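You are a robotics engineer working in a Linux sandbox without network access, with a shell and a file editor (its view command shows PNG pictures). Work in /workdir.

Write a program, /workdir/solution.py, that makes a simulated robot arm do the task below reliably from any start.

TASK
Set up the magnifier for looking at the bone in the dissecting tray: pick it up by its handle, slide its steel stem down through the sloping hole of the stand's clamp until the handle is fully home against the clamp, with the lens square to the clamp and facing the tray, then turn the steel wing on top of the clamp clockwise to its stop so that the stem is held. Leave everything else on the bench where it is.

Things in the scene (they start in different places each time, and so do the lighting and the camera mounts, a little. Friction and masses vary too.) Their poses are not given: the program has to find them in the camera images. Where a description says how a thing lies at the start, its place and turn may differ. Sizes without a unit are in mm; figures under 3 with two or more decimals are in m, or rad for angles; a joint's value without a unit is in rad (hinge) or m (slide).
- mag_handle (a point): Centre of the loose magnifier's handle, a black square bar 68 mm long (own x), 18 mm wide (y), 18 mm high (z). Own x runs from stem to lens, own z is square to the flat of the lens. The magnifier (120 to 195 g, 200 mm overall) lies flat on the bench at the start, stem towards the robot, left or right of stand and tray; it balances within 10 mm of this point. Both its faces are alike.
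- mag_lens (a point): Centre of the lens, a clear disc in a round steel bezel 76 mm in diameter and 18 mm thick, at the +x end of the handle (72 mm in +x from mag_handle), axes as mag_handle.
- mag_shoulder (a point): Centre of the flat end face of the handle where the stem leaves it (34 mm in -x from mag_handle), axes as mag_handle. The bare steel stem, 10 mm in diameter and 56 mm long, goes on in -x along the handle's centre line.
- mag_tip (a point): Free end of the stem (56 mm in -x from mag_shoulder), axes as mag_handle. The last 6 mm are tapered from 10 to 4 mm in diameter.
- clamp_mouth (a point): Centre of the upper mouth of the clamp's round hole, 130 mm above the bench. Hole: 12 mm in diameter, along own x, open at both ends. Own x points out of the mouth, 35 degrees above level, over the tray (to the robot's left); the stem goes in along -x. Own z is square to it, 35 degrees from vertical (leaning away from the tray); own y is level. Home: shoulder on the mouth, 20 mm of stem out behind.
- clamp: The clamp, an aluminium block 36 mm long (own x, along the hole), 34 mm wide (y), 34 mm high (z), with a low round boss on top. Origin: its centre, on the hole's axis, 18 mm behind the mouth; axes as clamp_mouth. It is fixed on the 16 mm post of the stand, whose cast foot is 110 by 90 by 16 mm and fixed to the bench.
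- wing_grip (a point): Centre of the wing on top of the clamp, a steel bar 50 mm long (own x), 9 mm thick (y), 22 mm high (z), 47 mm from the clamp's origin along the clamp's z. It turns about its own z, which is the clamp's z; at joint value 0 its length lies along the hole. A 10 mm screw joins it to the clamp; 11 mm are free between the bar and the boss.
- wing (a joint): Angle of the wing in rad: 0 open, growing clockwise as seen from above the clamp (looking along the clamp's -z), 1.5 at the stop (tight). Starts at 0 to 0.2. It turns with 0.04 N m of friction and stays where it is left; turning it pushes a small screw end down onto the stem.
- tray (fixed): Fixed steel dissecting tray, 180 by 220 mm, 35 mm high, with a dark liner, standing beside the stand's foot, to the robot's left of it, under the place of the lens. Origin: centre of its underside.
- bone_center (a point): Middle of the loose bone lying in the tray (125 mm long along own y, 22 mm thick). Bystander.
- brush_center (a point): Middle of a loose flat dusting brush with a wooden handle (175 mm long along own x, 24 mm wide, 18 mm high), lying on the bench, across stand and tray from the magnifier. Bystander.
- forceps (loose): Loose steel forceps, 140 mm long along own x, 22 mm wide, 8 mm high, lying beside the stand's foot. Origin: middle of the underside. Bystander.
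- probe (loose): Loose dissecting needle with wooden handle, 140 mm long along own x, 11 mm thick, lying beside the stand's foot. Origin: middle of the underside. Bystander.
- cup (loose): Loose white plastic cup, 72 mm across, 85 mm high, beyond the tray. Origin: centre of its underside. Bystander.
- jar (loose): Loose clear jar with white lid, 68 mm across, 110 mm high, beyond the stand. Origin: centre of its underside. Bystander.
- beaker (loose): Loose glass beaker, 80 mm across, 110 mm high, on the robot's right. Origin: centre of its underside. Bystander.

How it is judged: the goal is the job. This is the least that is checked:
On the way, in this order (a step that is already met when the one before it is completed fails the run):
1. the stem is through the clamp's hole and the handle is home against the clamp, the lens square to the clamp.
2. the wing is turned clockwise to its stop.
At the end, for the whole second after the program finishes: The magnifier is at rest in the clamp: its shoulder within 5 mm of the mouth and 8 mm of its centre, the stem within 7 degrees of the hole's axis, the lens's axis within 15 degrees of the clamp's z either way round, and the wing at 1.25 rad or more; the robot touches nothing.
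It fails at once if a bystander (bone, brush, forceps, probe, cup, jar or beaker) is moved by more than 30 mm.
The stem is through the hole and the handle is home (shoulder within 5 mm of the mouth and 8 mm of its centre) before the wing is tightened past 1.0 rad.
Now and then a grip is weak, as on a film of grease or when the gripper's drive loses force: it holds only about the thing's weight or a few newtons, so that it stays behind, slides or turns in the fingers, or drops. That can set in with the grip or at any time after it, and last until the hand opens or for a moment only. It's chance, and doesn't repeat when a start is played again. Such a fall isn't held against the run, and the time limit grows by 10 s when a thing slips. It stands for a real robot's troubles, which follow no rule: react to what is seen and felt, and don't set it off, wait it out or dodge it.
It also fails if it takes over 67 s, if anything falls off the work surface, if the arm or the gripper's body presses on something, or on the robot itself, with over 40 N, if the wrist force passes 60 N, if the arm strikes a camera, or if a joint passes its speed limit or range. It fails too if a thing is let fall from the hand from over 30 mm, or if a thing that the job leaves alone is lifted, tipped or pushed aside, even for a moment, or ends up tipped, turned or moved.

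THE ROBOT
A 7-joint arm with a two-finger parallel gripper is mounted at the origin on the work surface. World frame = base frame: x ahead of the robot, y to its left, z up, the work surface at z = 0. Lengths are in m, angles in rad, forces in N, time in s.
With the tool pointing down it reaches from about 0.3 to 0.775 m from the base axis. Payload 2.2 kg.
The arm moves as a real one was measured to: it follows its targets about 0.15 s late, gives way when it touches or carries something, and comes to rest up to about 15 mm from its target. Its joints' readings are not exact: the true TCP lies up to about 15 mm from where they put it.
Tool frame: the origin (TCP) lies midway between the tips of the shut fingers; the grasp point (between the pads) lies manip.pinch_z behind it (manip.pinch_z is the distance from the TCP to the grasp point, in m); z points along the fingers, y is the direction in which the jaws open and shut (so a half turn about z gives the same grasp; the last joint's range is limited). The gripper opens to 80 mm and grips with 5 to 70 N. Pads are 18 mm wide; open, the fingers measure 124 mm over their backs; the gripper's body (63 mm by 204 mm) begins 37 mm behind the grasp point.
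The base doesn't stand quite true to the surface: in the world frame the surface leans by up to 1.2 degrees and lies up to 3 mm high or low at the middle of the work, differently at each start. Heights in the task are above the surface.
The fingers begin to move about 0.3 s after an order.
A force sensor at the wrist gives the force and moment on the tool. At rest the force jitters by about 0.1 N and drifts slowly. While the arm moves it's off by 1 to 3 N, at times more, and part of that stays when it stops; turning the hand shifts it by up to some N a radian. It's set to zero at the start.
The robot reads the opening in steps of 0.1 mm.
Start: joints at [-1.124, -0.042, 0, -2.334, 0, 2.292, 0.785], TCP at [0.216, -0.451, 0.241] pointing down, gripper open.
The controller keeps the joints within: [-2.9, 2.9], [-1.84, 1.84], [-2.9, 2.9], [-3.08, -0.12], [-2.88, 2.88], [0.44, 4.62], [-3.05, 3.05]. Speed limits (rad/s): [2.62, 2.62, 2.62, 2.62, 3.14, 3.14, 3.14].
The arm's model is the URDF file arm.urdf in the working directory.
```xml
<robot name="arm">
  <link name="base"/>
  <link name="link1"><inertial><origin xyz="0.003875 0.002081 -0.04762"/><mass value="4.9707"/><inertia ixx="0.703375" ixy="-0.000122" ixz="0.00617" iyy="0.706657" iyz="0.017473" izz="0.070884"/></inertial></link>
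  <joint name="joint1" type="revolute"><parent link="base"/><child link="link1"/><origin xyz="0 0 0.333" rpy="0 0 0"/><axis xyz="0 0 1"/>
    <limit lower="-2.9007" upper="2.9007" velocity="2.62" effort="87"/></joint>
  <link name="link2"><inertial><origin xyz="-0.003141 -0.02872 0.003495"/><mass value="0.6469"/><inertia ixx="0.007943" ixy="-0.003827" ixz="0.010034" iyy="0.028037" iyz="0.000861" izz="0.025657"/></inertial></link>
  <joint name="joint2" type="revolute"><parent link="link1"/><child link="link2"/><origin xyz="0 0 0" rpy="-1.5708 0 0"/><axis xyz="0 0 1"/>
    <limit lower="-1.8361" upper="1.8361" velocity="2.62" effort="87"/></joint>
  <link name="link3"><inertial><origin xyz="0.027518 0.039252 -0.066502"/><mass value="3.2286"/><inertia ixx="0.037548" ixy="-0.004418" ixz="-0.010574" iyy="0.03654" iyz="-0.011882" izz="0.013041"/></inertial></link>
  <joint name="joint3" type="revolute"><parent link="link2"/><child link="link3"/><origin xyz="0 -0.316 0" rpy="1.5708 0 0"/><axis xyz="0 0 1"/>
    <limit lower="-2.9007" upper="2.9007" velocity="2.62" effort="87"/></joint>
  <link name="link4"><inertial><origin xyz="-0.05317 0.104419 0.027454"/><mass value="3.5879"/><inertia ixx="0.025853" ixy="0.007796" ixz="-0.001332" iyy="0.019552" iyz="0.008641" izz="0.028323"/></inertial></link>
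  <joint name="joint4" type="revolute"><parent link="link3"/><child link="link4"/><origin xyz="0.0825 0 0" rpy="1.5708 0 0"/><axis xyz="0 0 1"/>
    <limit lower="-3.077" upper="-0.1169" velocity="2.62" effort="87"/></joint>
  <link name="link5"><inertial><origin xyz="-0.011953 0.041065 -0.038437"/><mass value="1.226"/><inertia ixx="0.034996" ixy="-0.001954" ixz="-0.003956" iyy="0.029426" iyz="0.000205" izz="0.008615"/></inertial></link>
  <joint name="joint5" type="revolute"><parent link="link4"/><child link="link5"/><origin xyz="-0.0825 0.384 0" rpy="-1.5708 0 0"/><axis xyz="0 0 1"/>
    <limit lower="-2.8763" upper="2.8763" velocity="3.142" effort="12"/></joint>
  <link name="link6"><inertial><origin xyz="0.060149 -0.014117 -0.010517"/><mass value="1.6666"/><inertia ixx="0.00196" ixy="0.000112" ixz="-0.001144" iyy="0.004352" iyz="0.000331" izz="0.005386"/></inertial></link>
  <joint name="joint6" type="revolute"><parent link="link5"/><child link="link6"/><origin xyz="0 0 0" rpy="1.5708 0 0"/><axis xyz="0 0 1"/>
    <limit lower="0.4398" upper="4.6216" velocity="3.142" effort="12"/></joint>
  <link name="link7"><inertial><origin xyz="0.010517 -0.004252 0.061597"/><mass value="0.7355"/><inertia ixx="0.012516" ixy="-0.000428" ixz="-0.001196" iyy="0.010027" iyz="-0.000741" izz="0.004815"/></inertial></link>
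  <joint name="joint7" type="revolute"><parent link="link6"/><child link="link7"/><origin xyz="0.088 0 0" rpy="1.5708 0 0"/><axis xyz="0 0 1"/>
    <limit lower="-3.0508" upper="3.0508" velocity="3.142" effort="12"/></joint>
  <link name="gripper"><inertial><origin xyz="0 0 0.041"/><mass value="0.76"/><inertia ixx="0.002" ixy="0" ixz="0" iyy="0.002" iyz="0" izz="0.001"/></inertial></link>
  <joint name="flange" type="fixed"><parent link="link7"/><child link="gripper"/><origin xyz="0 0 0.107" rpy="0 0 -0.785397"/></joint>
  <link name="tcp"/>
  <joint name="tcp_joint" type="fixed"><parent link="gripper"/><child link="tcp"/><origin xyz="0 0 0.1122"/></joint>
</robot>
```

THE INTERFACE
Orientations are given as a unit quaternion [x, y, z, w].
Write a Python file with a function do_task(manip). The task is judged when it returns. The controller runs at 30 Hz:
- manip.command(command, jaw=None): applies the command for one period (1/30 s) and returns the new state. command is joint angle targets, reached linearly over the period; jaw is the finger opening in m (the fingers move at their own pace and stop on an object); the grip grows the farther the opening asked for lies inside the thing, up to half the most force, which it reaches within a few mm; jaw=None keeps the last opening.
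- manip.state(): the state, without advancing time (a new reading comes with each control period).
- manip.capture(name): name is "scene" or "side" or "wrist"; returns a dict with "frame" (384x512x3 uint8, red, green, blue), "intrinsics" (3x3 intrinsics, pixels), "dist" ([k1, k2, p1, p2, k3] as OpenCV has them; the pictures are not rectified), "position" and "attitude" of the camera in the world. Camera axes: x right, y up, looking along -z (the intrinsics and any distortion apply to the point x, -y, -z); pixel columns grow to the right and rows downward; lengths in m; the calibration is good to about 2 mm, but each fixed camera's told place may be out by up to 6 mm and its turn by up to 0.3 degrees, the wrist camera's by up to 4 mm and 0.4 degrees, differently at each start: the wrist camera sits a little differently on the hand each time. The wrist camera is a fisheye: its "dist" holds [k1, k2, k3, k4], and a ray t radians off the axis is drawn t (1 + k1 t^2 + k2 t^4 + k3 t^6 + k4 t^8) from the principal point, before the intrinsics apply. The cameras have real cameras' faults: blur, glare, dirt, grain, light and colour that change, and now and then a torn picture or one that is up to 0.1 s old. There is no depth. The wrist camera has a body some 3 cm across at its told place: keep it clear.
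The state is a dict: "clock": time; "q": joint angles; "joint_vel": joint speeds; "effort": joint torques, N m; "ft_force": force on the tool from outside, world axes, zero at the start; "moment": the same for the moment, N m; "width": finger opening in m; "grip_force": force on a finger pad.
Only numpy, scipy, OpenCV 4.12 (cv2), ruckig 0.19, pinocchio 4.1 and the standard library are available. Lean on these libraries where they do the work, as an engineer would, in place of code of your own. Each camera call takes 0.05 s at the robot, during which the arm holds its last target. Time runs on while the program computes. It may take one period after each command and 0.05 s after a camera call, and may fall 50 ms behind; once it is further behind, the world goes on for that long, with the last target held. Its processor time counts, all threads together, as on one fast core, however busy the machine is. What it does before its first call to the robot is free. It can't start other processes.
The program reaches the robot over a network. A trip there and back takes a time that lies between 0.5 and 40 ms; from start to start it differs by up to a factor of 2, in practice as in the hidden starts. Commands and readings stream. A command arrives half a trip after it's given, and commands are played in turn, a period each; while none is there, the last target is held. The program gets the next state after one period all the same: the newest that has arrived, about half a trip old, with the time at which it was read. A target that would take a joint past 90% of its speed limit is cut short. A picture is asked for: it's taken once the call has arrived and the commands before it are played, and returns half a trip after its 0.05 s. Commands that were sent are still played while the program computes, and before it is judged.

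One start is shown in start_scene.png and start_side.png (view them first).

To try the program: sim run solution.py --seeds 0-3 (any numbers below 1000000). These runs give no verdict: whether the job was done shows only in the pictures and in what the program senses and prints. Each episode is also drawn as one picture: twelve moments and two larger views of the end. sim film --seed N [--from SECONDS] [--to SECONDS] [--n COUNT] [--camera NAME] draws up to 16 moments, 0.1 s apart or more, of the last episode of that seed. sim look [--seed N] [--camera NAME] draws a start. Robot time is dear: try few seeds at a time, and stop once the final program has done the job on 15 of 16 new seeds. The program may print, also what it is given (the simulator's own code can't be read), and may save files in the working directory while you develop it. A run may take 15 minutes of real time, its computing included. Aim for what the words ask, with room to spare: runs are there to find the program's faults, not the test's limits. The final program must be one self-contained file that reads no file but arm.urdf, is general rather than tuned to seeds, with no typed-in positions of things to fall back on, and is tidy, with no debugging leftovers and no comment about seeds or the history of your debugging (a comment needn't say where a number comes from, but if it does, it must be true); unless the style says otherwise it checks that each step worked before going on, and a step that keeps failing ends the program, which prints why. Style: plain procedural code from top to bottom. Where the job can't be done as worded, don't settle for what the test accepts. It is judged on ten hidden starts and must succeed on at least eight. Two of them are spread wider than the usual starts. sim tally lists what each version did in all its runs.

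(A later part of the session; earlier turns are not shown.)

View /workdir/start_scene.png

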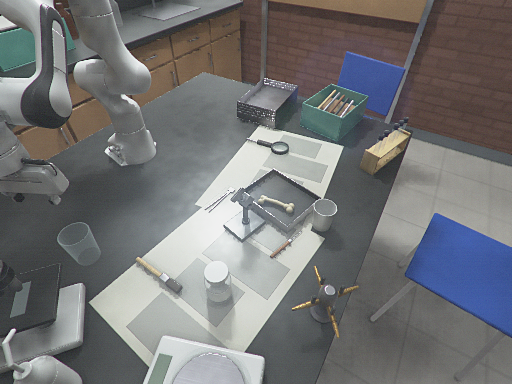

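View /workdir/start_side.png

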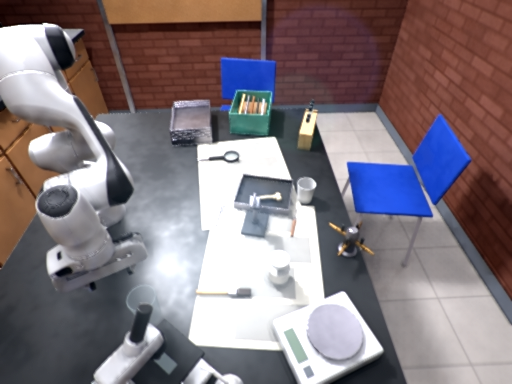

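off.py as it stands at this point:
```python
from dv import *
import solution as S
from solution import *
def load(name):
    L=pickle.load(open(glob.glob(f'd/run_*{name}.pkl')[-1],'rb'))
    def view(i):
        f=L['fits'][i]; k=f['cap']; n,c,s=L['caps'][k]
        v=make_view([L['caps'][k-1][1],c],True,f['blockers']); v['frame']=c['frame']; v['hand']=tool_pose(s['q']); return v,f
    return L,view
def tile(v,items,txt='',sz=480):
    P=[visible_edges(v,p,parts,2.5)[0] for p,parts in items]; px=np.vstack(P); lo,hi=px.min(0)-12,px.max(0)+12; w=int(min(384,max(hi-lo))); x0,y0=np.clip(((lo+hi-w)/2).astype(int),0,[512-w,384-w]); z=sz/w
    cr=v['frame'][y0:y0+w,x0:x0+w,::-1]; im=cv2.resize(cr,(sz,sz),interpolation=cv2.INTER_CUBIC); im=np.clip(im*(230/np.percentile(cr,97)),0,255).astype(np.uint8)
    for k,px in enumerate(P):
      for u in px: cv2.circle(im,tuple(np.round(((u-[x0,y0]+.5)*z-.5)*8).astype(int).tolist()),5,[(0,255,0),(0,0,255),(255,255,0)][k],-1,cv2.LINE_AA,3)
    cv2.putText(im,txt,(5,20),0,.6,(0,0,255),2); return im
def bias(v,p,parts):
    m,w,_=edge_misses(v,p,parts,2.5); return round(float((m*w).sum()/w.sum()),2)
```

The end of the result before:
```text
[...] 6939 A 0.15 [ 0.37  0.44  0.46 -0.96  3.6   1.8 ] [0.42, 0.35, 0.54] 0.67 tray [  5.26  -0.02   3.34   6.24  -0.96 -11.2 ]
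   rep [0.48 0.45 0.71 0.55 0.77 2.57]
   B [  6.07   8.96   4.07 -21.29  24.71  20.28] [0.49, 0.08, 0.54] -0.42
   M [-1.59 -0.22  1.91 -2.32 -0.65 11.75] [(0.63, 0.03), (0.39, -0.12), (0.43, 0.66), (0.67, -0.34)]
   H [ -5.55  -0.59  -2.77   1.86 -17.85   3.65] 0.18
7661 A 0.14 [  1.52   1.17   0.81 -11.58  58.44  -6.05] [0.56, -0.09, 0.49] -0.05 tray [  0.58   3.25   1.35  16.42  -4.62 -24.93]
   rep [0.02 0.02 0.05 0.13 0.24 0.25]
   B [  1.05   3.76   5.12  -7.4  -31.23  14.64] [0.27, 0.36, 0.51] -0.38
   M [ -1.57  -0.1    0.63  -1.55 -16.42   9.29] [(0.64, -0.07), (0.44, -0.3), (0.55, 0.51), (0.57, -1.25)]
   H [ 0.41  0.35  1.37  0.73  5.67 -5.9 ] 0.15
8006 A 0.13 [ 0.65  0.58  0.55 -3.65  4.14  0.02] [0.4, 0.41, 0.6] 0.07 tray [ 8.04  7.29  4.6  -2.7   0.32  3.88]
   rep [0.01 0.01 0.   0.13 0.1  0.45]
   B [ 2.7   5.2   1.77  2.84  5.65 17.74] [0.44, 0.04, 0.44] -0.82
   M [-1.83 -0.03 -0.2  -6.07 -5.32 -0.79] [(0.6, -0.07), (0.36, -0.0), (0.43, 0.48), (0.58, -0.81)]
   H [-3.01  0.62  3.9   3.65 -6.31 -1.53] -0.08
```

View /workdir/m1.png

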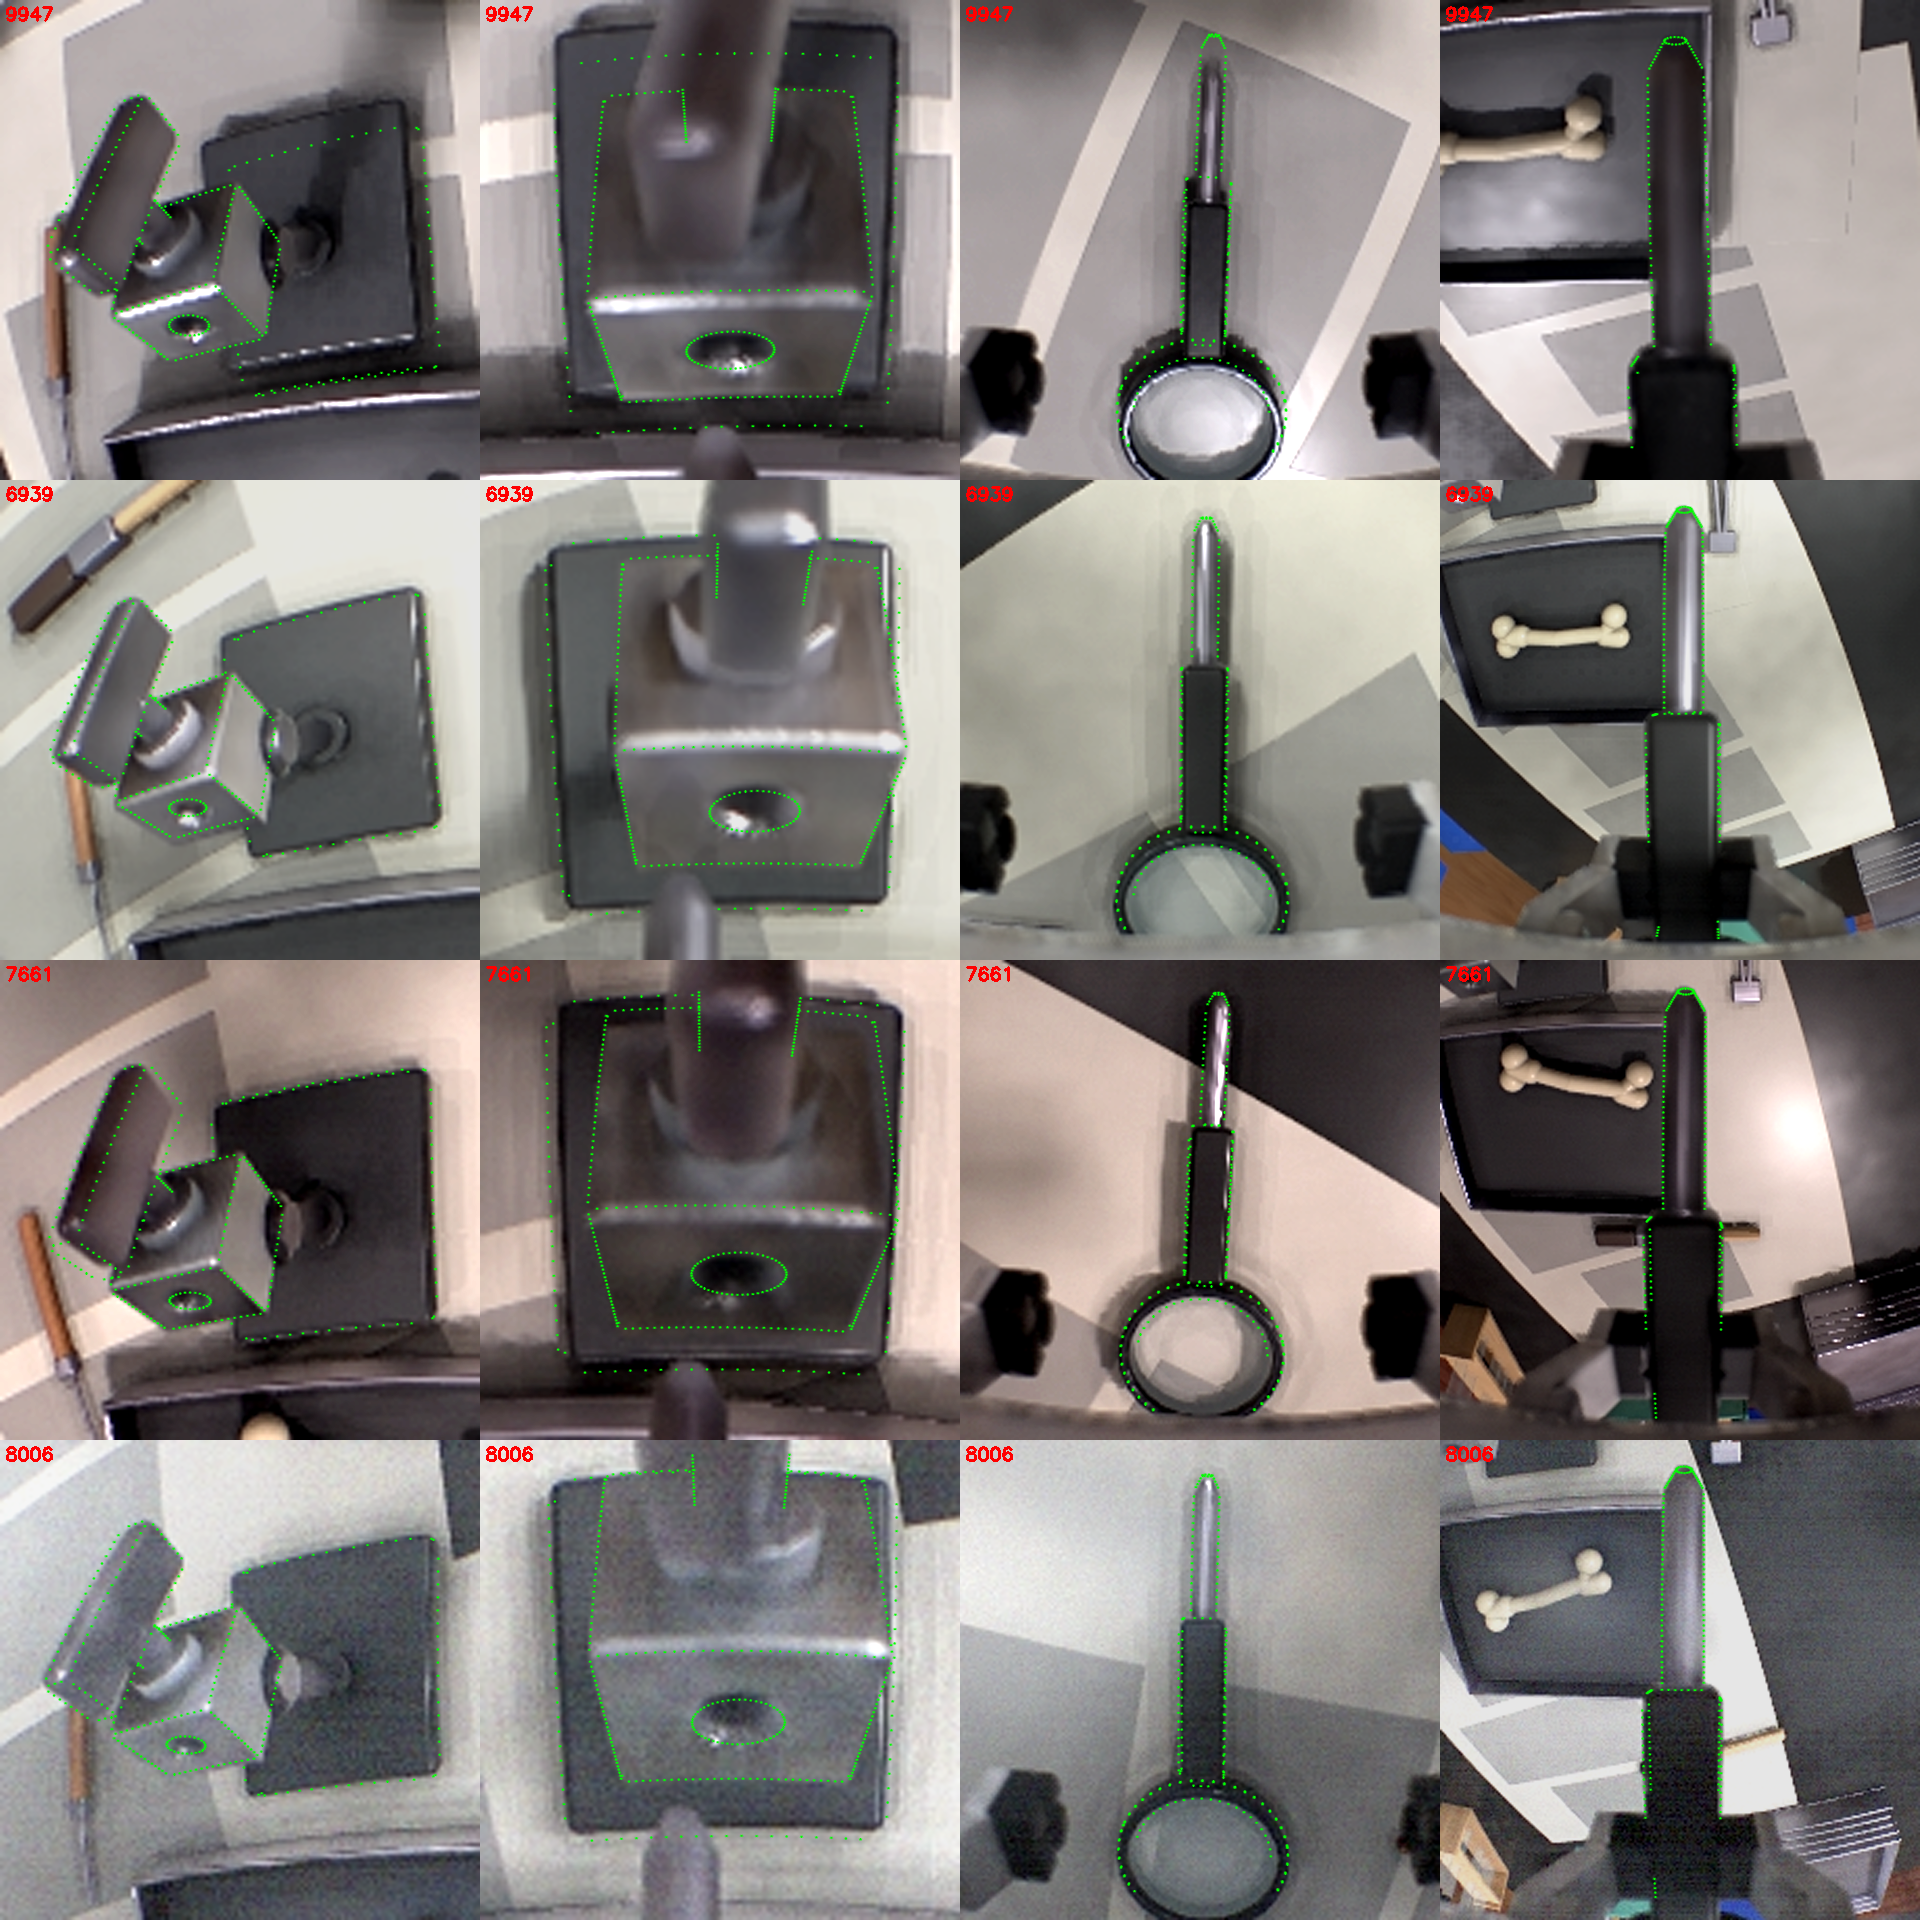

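```bash
cd /workdir; cat > t5.py <<'EOF'
from off import *
ims=[]
def tri(views,pts):
    A=np.zeros((3,3));b=np.zeros(3)
    for v,p in zip(views,pts):
        o=v['pose'][:3,3]; d=(p-o)/np.linalg.norm(p-o); P=np.eye(3)-np.outer(d,d); A+=P; b+=P@o
    x=np.linalg.solve(A,b); return x,[round(np.linalg.norm(p-v['pose'][:3,3])/np.linalg.norm(x-v['pose'][:3,3]),3) for v,p in zip(views,pts)], np.linalg.norm(np.cross(x-o,d))*1e3
WG=placed(WING_HUB @ turn("z", -0.1), WING)
FC=FLOOR@shift(FOOT_X,0,8*MM); F0=placed(inv(FC),FOOT)
for name in ['9947','6939','7661','8006']:
    L,view=load(name)
    a,f=view(4); b,_=view(6)
    A=fit_pose(a,f['pose'],CLAMP+HOLE,4,1); B=fit_pose(b,A,CLAMP+HOLE,5,1)
    x,sc,e=tri([a,b],[A[:3,3],B[:3,3]]); print(name,'clamp scale',sc,e, offset(A,B)*1e3)
    a['blockers']+=placed(A,CLAMP+WG); b['blockers']+=placed(B,CLAMP+WG)
    FA=fit_pose(a,A@FC,F0,10,[.5,.5,2]); FB=fit_pose(b,FA,F0,8,[.5,.5,2])
    y,sc,e=tri([a,b],[FA[:3,3],FB[:3,3]]); print('   foot scale',sc,e,offset(FA,FB)*1e3)
    Rz=turn('z',heading(FA))[:3,:3]; print('   foot-mouth',Rz.T@(y-x)*1e3,Rz.T@(FA[:3,3]-A[:3,3])*1e3,Rz.T@(FB[:3,3]-B[:3,3])*1e3, 'z',x[2],y[2])
    T0=placed(inv(FC),TRAY); TA=fit_pose(a,FA,T0,[8,8,8],[1,1,2]); TB=fit_pose(b,TA,T0,5,1); print('   tray',offset(FA,TA)*1e3,offset(TA,TB)*1e3, TB[:3,2]*1e3)
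    ims+=[tile(a,[(A,CLAMP+HOLE),(FA,F0)]),tile(b,[(B,CLAMP+HOLE),(FB,F0)]),tile(a,[(TA,T0)]),tile(b,[(TB,T0)])]
grid(ims,4,'m1.png')
EOF
OMP_NUM_THREADS=1 python3 t5.py
```

View /workdir/m1.png

```text
9947 clamp scale [np.float64(1.021), np.float64(1.04)] 1.077833360755104 [  2.06   1.55  -1.67 -32.24  18.82   1.22]
   foot scale [np.float64(0.955), np.float64(0.953)] 2.961594885406554 [-6.03 -4.37 -2.89  0.46  0.59  0.3 ]
   foot-mouth [  -3.84   -6.37 -139.57] [  -0.67    0.56 -120.74] [  -9.21   -5.43 -123.7 ] z 0.14135498220376042 0.0017891108160898257
   tray [-17.5   -7.06 -12.76 -23.27  44.49 -25.17] [ 1.03  5.71  5.21 -5.12 14.08 -0.91] [-29.01  29.77 999.14]
6939 clamp scale [np.float64(1.08), np.float64(1.057)] 1.534646998524148 [  7.47  10.33   5.99 -17.12  13.17  11.79]
   foot scale [np.float64(1.02), np.float64(1.041)] 0.24586398467676557 [ 0.18  2.53 -3.31 -0.45 -0.13  6.2 ]
   foot-mouth [ -20.42   -2.73 -120.13] [ -19.76    4.63 -110.64] [ -22.68   -2.85 -123.26] z 0.1440990761117574 0.02396418814423932
   tray [  7.6   -1.98  -8.56 -28.26  -3.6  -21.15] [ -0.86   7.48   1.75 -10.77  11.55  -2.33] [ -4.75  34.95 999.38]
7661 clamp scale [np.float64(1.048), np.float64(0.99)] 0.2314557052440166 [  4.76   5.08   8.85  19.71  38.32 -13.14]
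   foot scale [np.float64(0.974), np.float64(1.11)] 1.1722115030091649 [ -3.39  -3.17 -30.77   0.03  -0.45  -2.31]
   foot-mouth [ -12.46   -4.14 -108.17] [-12.62   4.09 -91.72] [ -13.59   -4.65 -132.42] z 0.1435210225778066 0.03535468413824775
   tray [ -5.35  -0.58 -32.87 -12.76  35.42 -45.22] [-0.32  3.32 -2.8  -4.67 -0.47 -0.83] [-26.33  11.89 999.58]
8006 clamp scale [np.float64(1.034), np.float64(1.042)] 0.4860409358642543 [ 1.7   4.14  1.1   0.83  8.61 14.12]
   foot scale [np.float64(1.027), np.float64(1.047)] 0.04259180606998232 [-0.39  3.22 -2.52 -0.31 -0.76 11.44]
   foot-mouth [ -20.15   -2.26 -119.73] [ -20.28   -1.41 -121.53] [ -21.55   -2.36 -125.89] z 0.14877536414974193 0.029048444147392615
   tray [ 10.81   5.12  -3.14 -11.06  -2.83 -11.03] [-0.95  4.15 -0.77  1.55  5.76  6.45] [-11.47  28.08 999.54]
```

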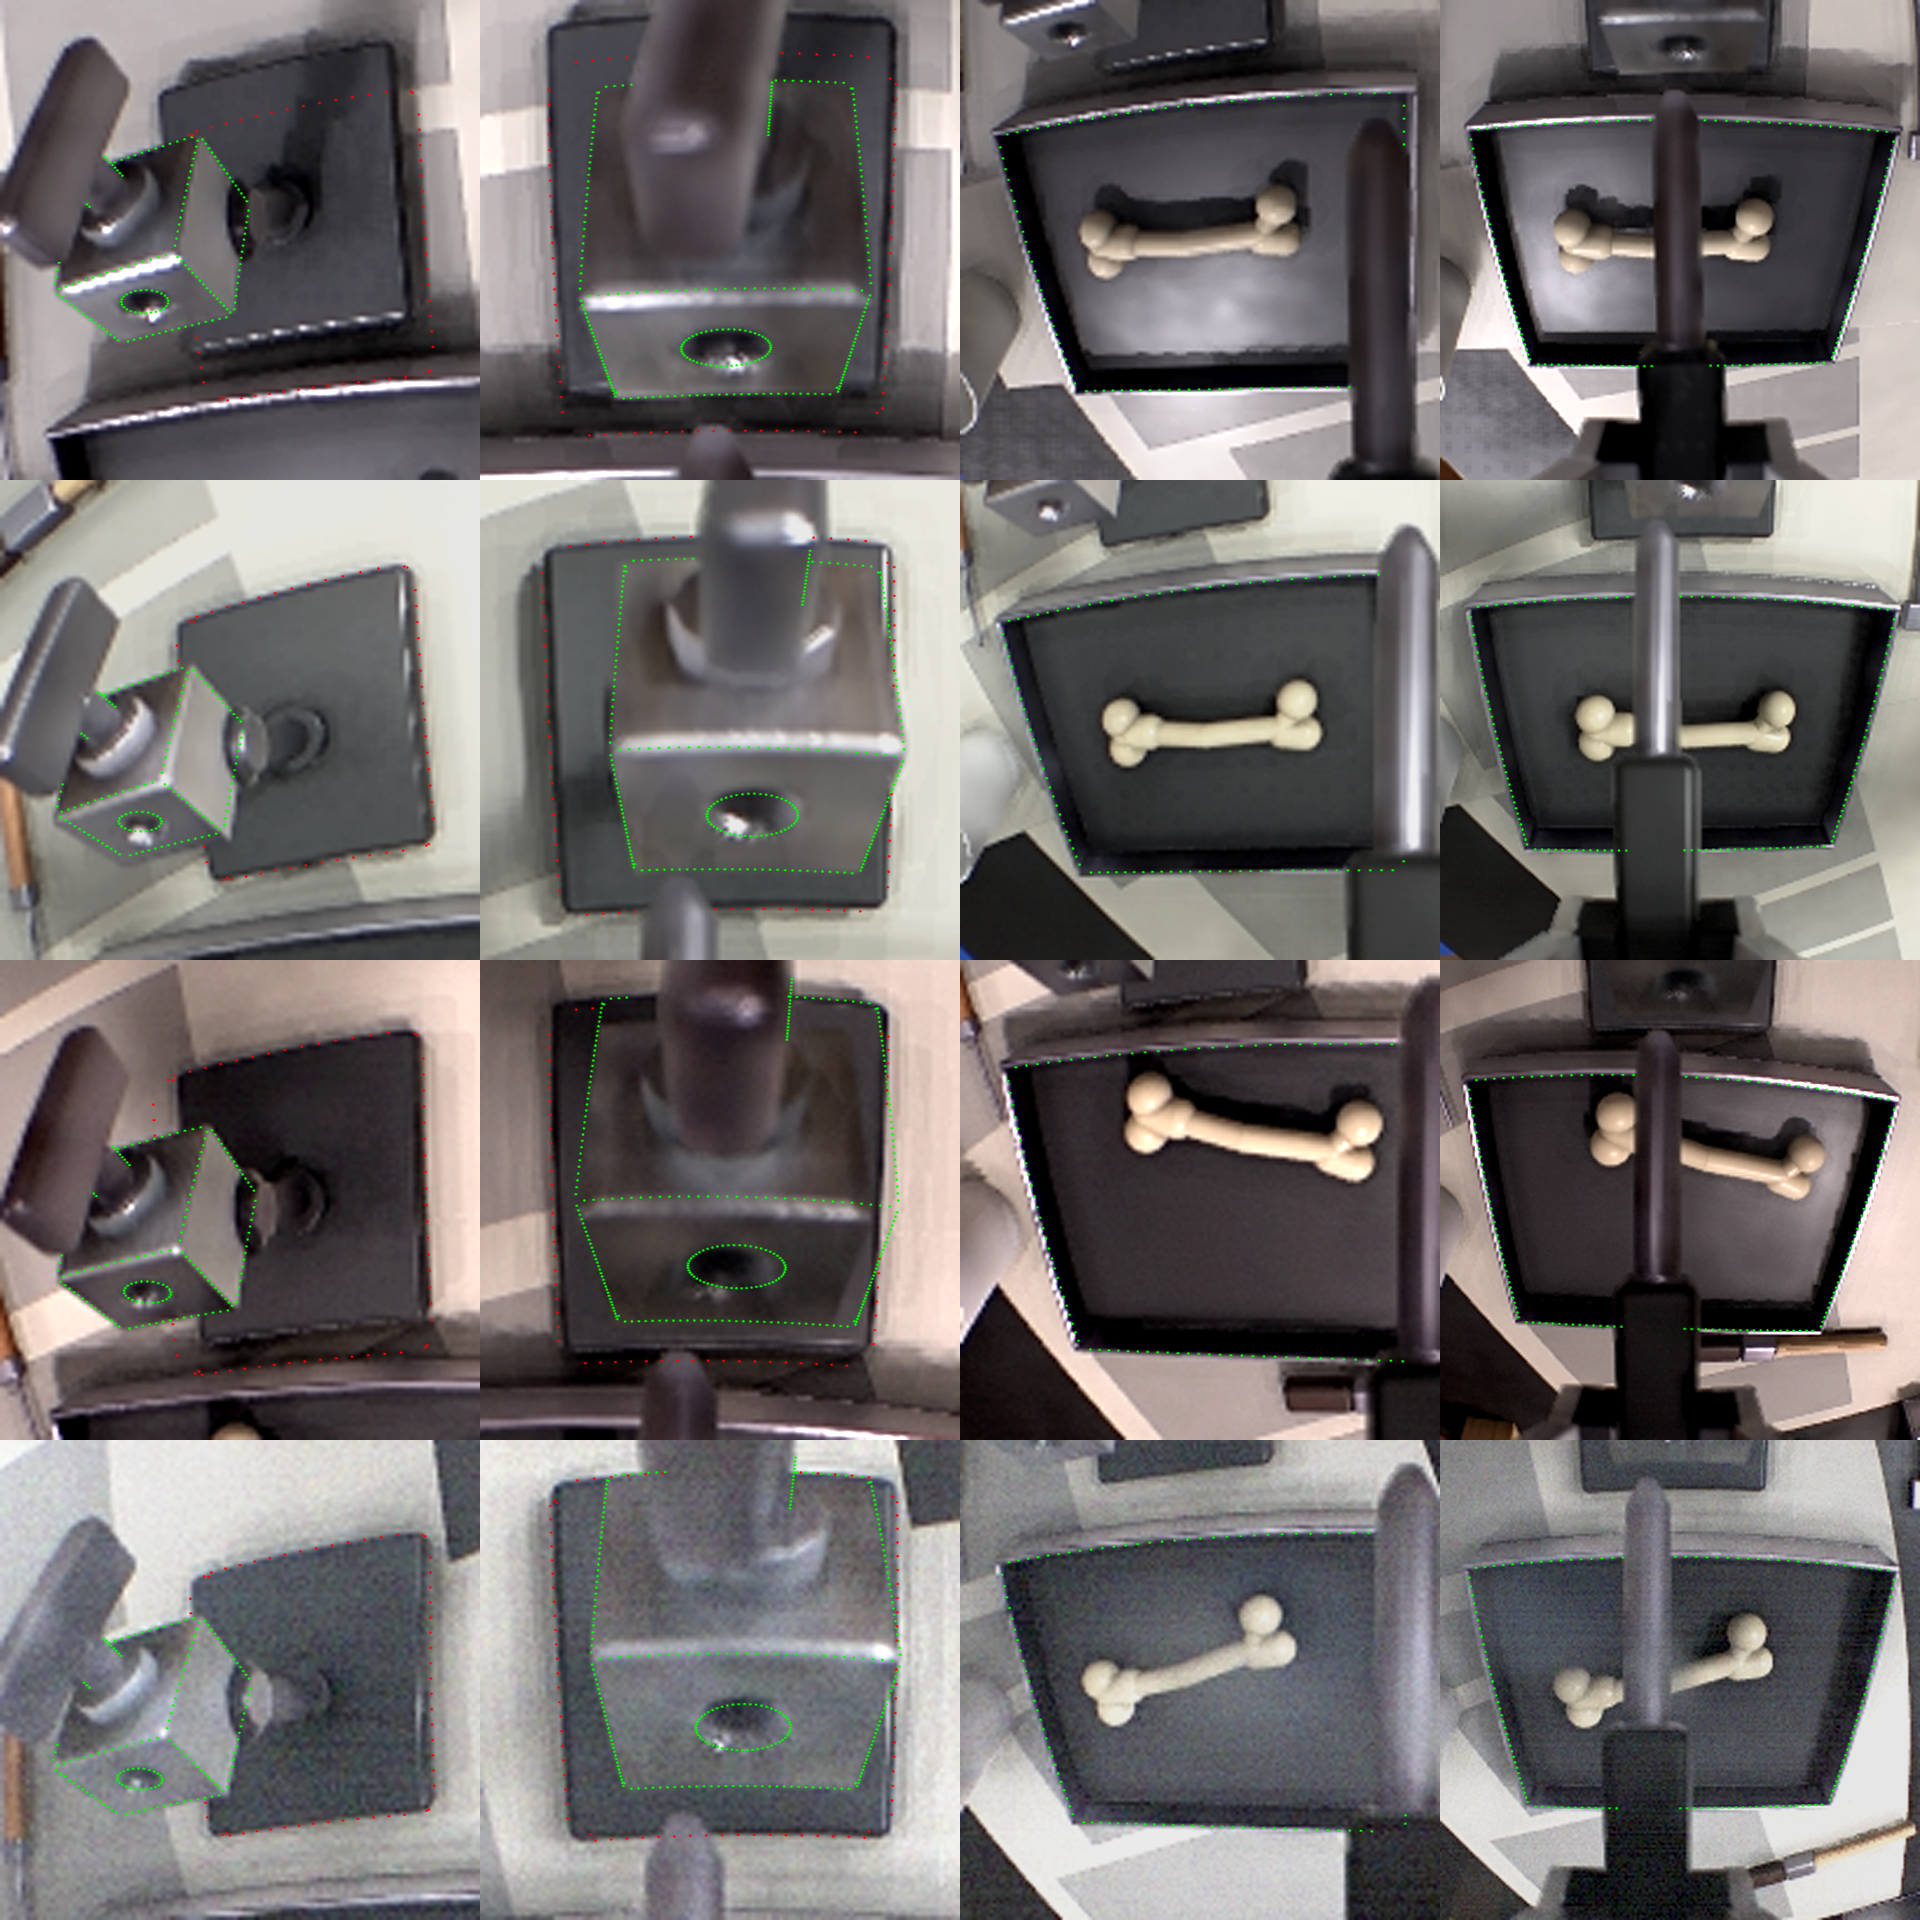

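```bash
cd /workdir; cat solution.py > ex3.py; cat >> ex3.py <<'EOF'
def do_task(manip):
    import pickle
    arm = start_arm(manip); views = fixed_views(arm); mouth, s2 = spot_stand(views); rec=[]
    seq=[(60,100,70),(60,50,70),(60,10,70),(60,0,70),(60,-50,70),(60,-45,70),(60,-40,70),(60,-10,70),(60,0,70),(60,50,70),(60,100,70),(60,0,70),(30,0,70),(30,0,30),(30,0,0),(30,0,5),(30,0,10),(30,0,30),(60,0,30),(55,0,30),(30,0,30)]
    for k,p in enumerate(seq):
        T=tool_for(mouth,inv(GRASP),*(np.array(p)*MM))
        (glide(arm,T,.15) if k else swing(arm,T)); v=look(arm); rec.append((p,v,arm.state))
    pickle.dump((mouth,rec),open('d/ex3.pkl','wb'))
EOF
sim run ex3.py --seeds 4
cat > t6.py <<'EOF'
from off import *
mouth,rec=pickle.load(open('d/ex3.pkl','rb'))
v=rec[3][1]; T=fit_pose(v,mouth,TRAY,15,[1.5,1.5,3]); m=fit_pose(v,T,STAND,10,1.5)
sp=np.r_[[.01]*3,[.02]*3]
for p,v,s in rec:
    t=fit_pose(v,T,TRAY,4,1); c=fit_pose(v,m,STAND,4,.5)
    print(p,offset(T,t)*1e3,offset(m,c)*1e3,(s['q']-rec[3][2]['q'])*1e3)
EOF
python3 t6.py
```

```text
seed 4: ran (25.43 s, 0.18 s of it while the program computed)
  peaks (forces smoothed over 0.04 s; joint_speed as a share of its limit): {'wrist_N': 2.18, 'joint_speed': 0.57}
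seed 4 drawn, picture: /workdir/pics/film_23_4.png
1 run
(60, 100, 70) [ -0.41  -1.73  -1.81 -11.97 -16.     6.33] [ 3.28 -0.42 -0.54 -5.94 13.11  3.65] [  13.67 -282.06   21.99 -338.15  -19.79   69.52   25.25]
(60, 50, 70) [-0.13 -0.2  -0.33 -7.6  -7.17  0.44] [ 2.64 -0.08 -0.79 -5.86 11.6   0.71] [  12.99 -139.69    5.64 -175.55   -8.09   43.85    9.09]
(60, 10, 70) [ 0.07  0.03  0.31 -0.93 -0.9  -2.8 ] [ 2.79  0.57  0.01 -3.06 10.2   3.98] [  2.92 -26.97   0.76 -35.42  -1.39   9.49   0.93]
(60, 0, 70) [ 0.36  1.03  0.25 -6.08  2.3   1.62] [0.11 0.04 0.16 0.62 0.39 1.41] [0. 0. 0. 0. 0. 0. 0.]
(60, -50, 70) [-0.39  1.85  0.19 -3.34  4.28  2.51] [ 0.54  0.56 -2.5  -0.57 12.69  5.53] [-14.72 142.8   -4.51 193.2    5.07 -56.74  -0.71]
(60, -45, 70) [-0.15  2.48  0.45 -7.52  5.93  1.57] [ 1.46  0.15 -1.03 -0.04 13.39  3.21] [-13.25 128.14  -4.51 173.34   5.09 -51.01  -0.69]
(60, -40, 70) [ 0.08  2.1   0.64 -6.1   6.04  3.88] [-0.09  0.74  0.8  -7.05  0.13  3.05] [-10.89 112.54  -4.52 151.84   5.08 -44.16  -0.7 ]
(60, -10, 70) [ 0.03  1.11  0.28 -4.99  1.68  3.15] [0.07 0.19 0.53 1.58 0.13 2.07] [-2.36 25.9  -1.36 34.98  2.81 -9.68 -0.7 ]
(60, 0, 70) [ 0.27  1.37  0.32 -7.78  2.74  1.1 ] [ 0.22  0.08  0.26  0.28 -0.03  1.15] [ 0.31 -1.16 -0.36 -0.8   0.29  0.04 -0.71]
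(60, 50, 70) [ 0.32  0.12 -0.23 -8.86 -3.74  0.14] [ 2.55 -0.07 -0.81 -4.76 11.76  0.72] [  10.48 -144.11    7.66 -178.29   -7.44   43.37    8.17]
(60, 100, 70) [  0.12  -2.2   -1.07  -7.88 -12.5    1.  ] [ 3.12 -0.61 -0.69 -5.64 13.84  3.28] [  15.09 -289.12   20.7  -341.78  -16.9    71.26   25.5 ]
(60, 0, 70) [ 0.37  0.39  0.36 -2.23  1.69 -1.97] [ 0.33  0.01  0.68  1.34 -0.22  3.02] [ 1.2   0.36 -0.73  0.35 -1.62 -0.1   1.93]
(30, 0, 70) [ 0.57  2.25  0.43 -7.05  3.79  2.77] [-0.49  0.61  0.71  1.92 -0.21  0.75] [-23.26  19.18 -19.63 -18.78  13.86  18.43 -60.88]
(30, 0, 30) [ 1.02  2.27  0.23 -5.88 -1.77  4.54] [ 2.97  1.28 -1.56  1.96 11.66  6.1 ] [ -0.39  71.12   6.04 -41.93  51.   100.72 -64.91]
(30, 0, 0) [  1.62   3.6    0.25 -10.9   -5.68   8.26] [ 4.23  1.88 -1.55 -0.01  2.98  6.03] [ 16.8  118.15  25.93 -48.23  80.58 159.39 -68.8 ]
(30, 0, 5) [ 1.04  2.38  0.52 -4.94 -7.33  5.11] [ 4.01  1.87 -0.85 -0.69 15.08  6.29] [ 13.83 109.45  22.89 -48.23  77.56 149.67 -68.8 ]
(30, 0, 10) [ 1.28  1.56  0.35 -0.27 -5.    2.38] [ 3.52  1.63 -1.71  1.5  11.4   6.57] [ 11.12 102.04  19.28 -46.62  70.59 139.83 -68.81]
(30, 0, 30) [ 1.29  2.64  0.63 -6.93 -0.2   4.04] [ 2.86  1.31 -1.51  2.06  9.35  5.98] [ -0.01  71.59   5.8  -40.87  50.44 100.02 -65.28]
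(60, 0, 30) [ 1.15  1.43  0.49 -5.58 -0.98  4.8 ] [  3.16   0.9    1.06  -0.61 -12.16   3.7 ] [ 25.8   52.24  21.67 -22.4   33.02  81.9   -1.14]
(55, 0, 30) [ 0.64  2.02  0.33 -8.13 -4.02  4.91] [ 3.59  1.05  2.37  0.49 -2.38  7.36] [ 22.4   55.06  18.88 -26.49  33.    87.95  -8.29]
(30, 0, 30) [ 1.05  2.51  0.36 -6.78 -1.66  3.91] [ 2.94  1.31 -1.46  2.51  9.74  7.16] [  0.24  71.47   5.63 -41.1   50.17 100.4  -64.01]
```

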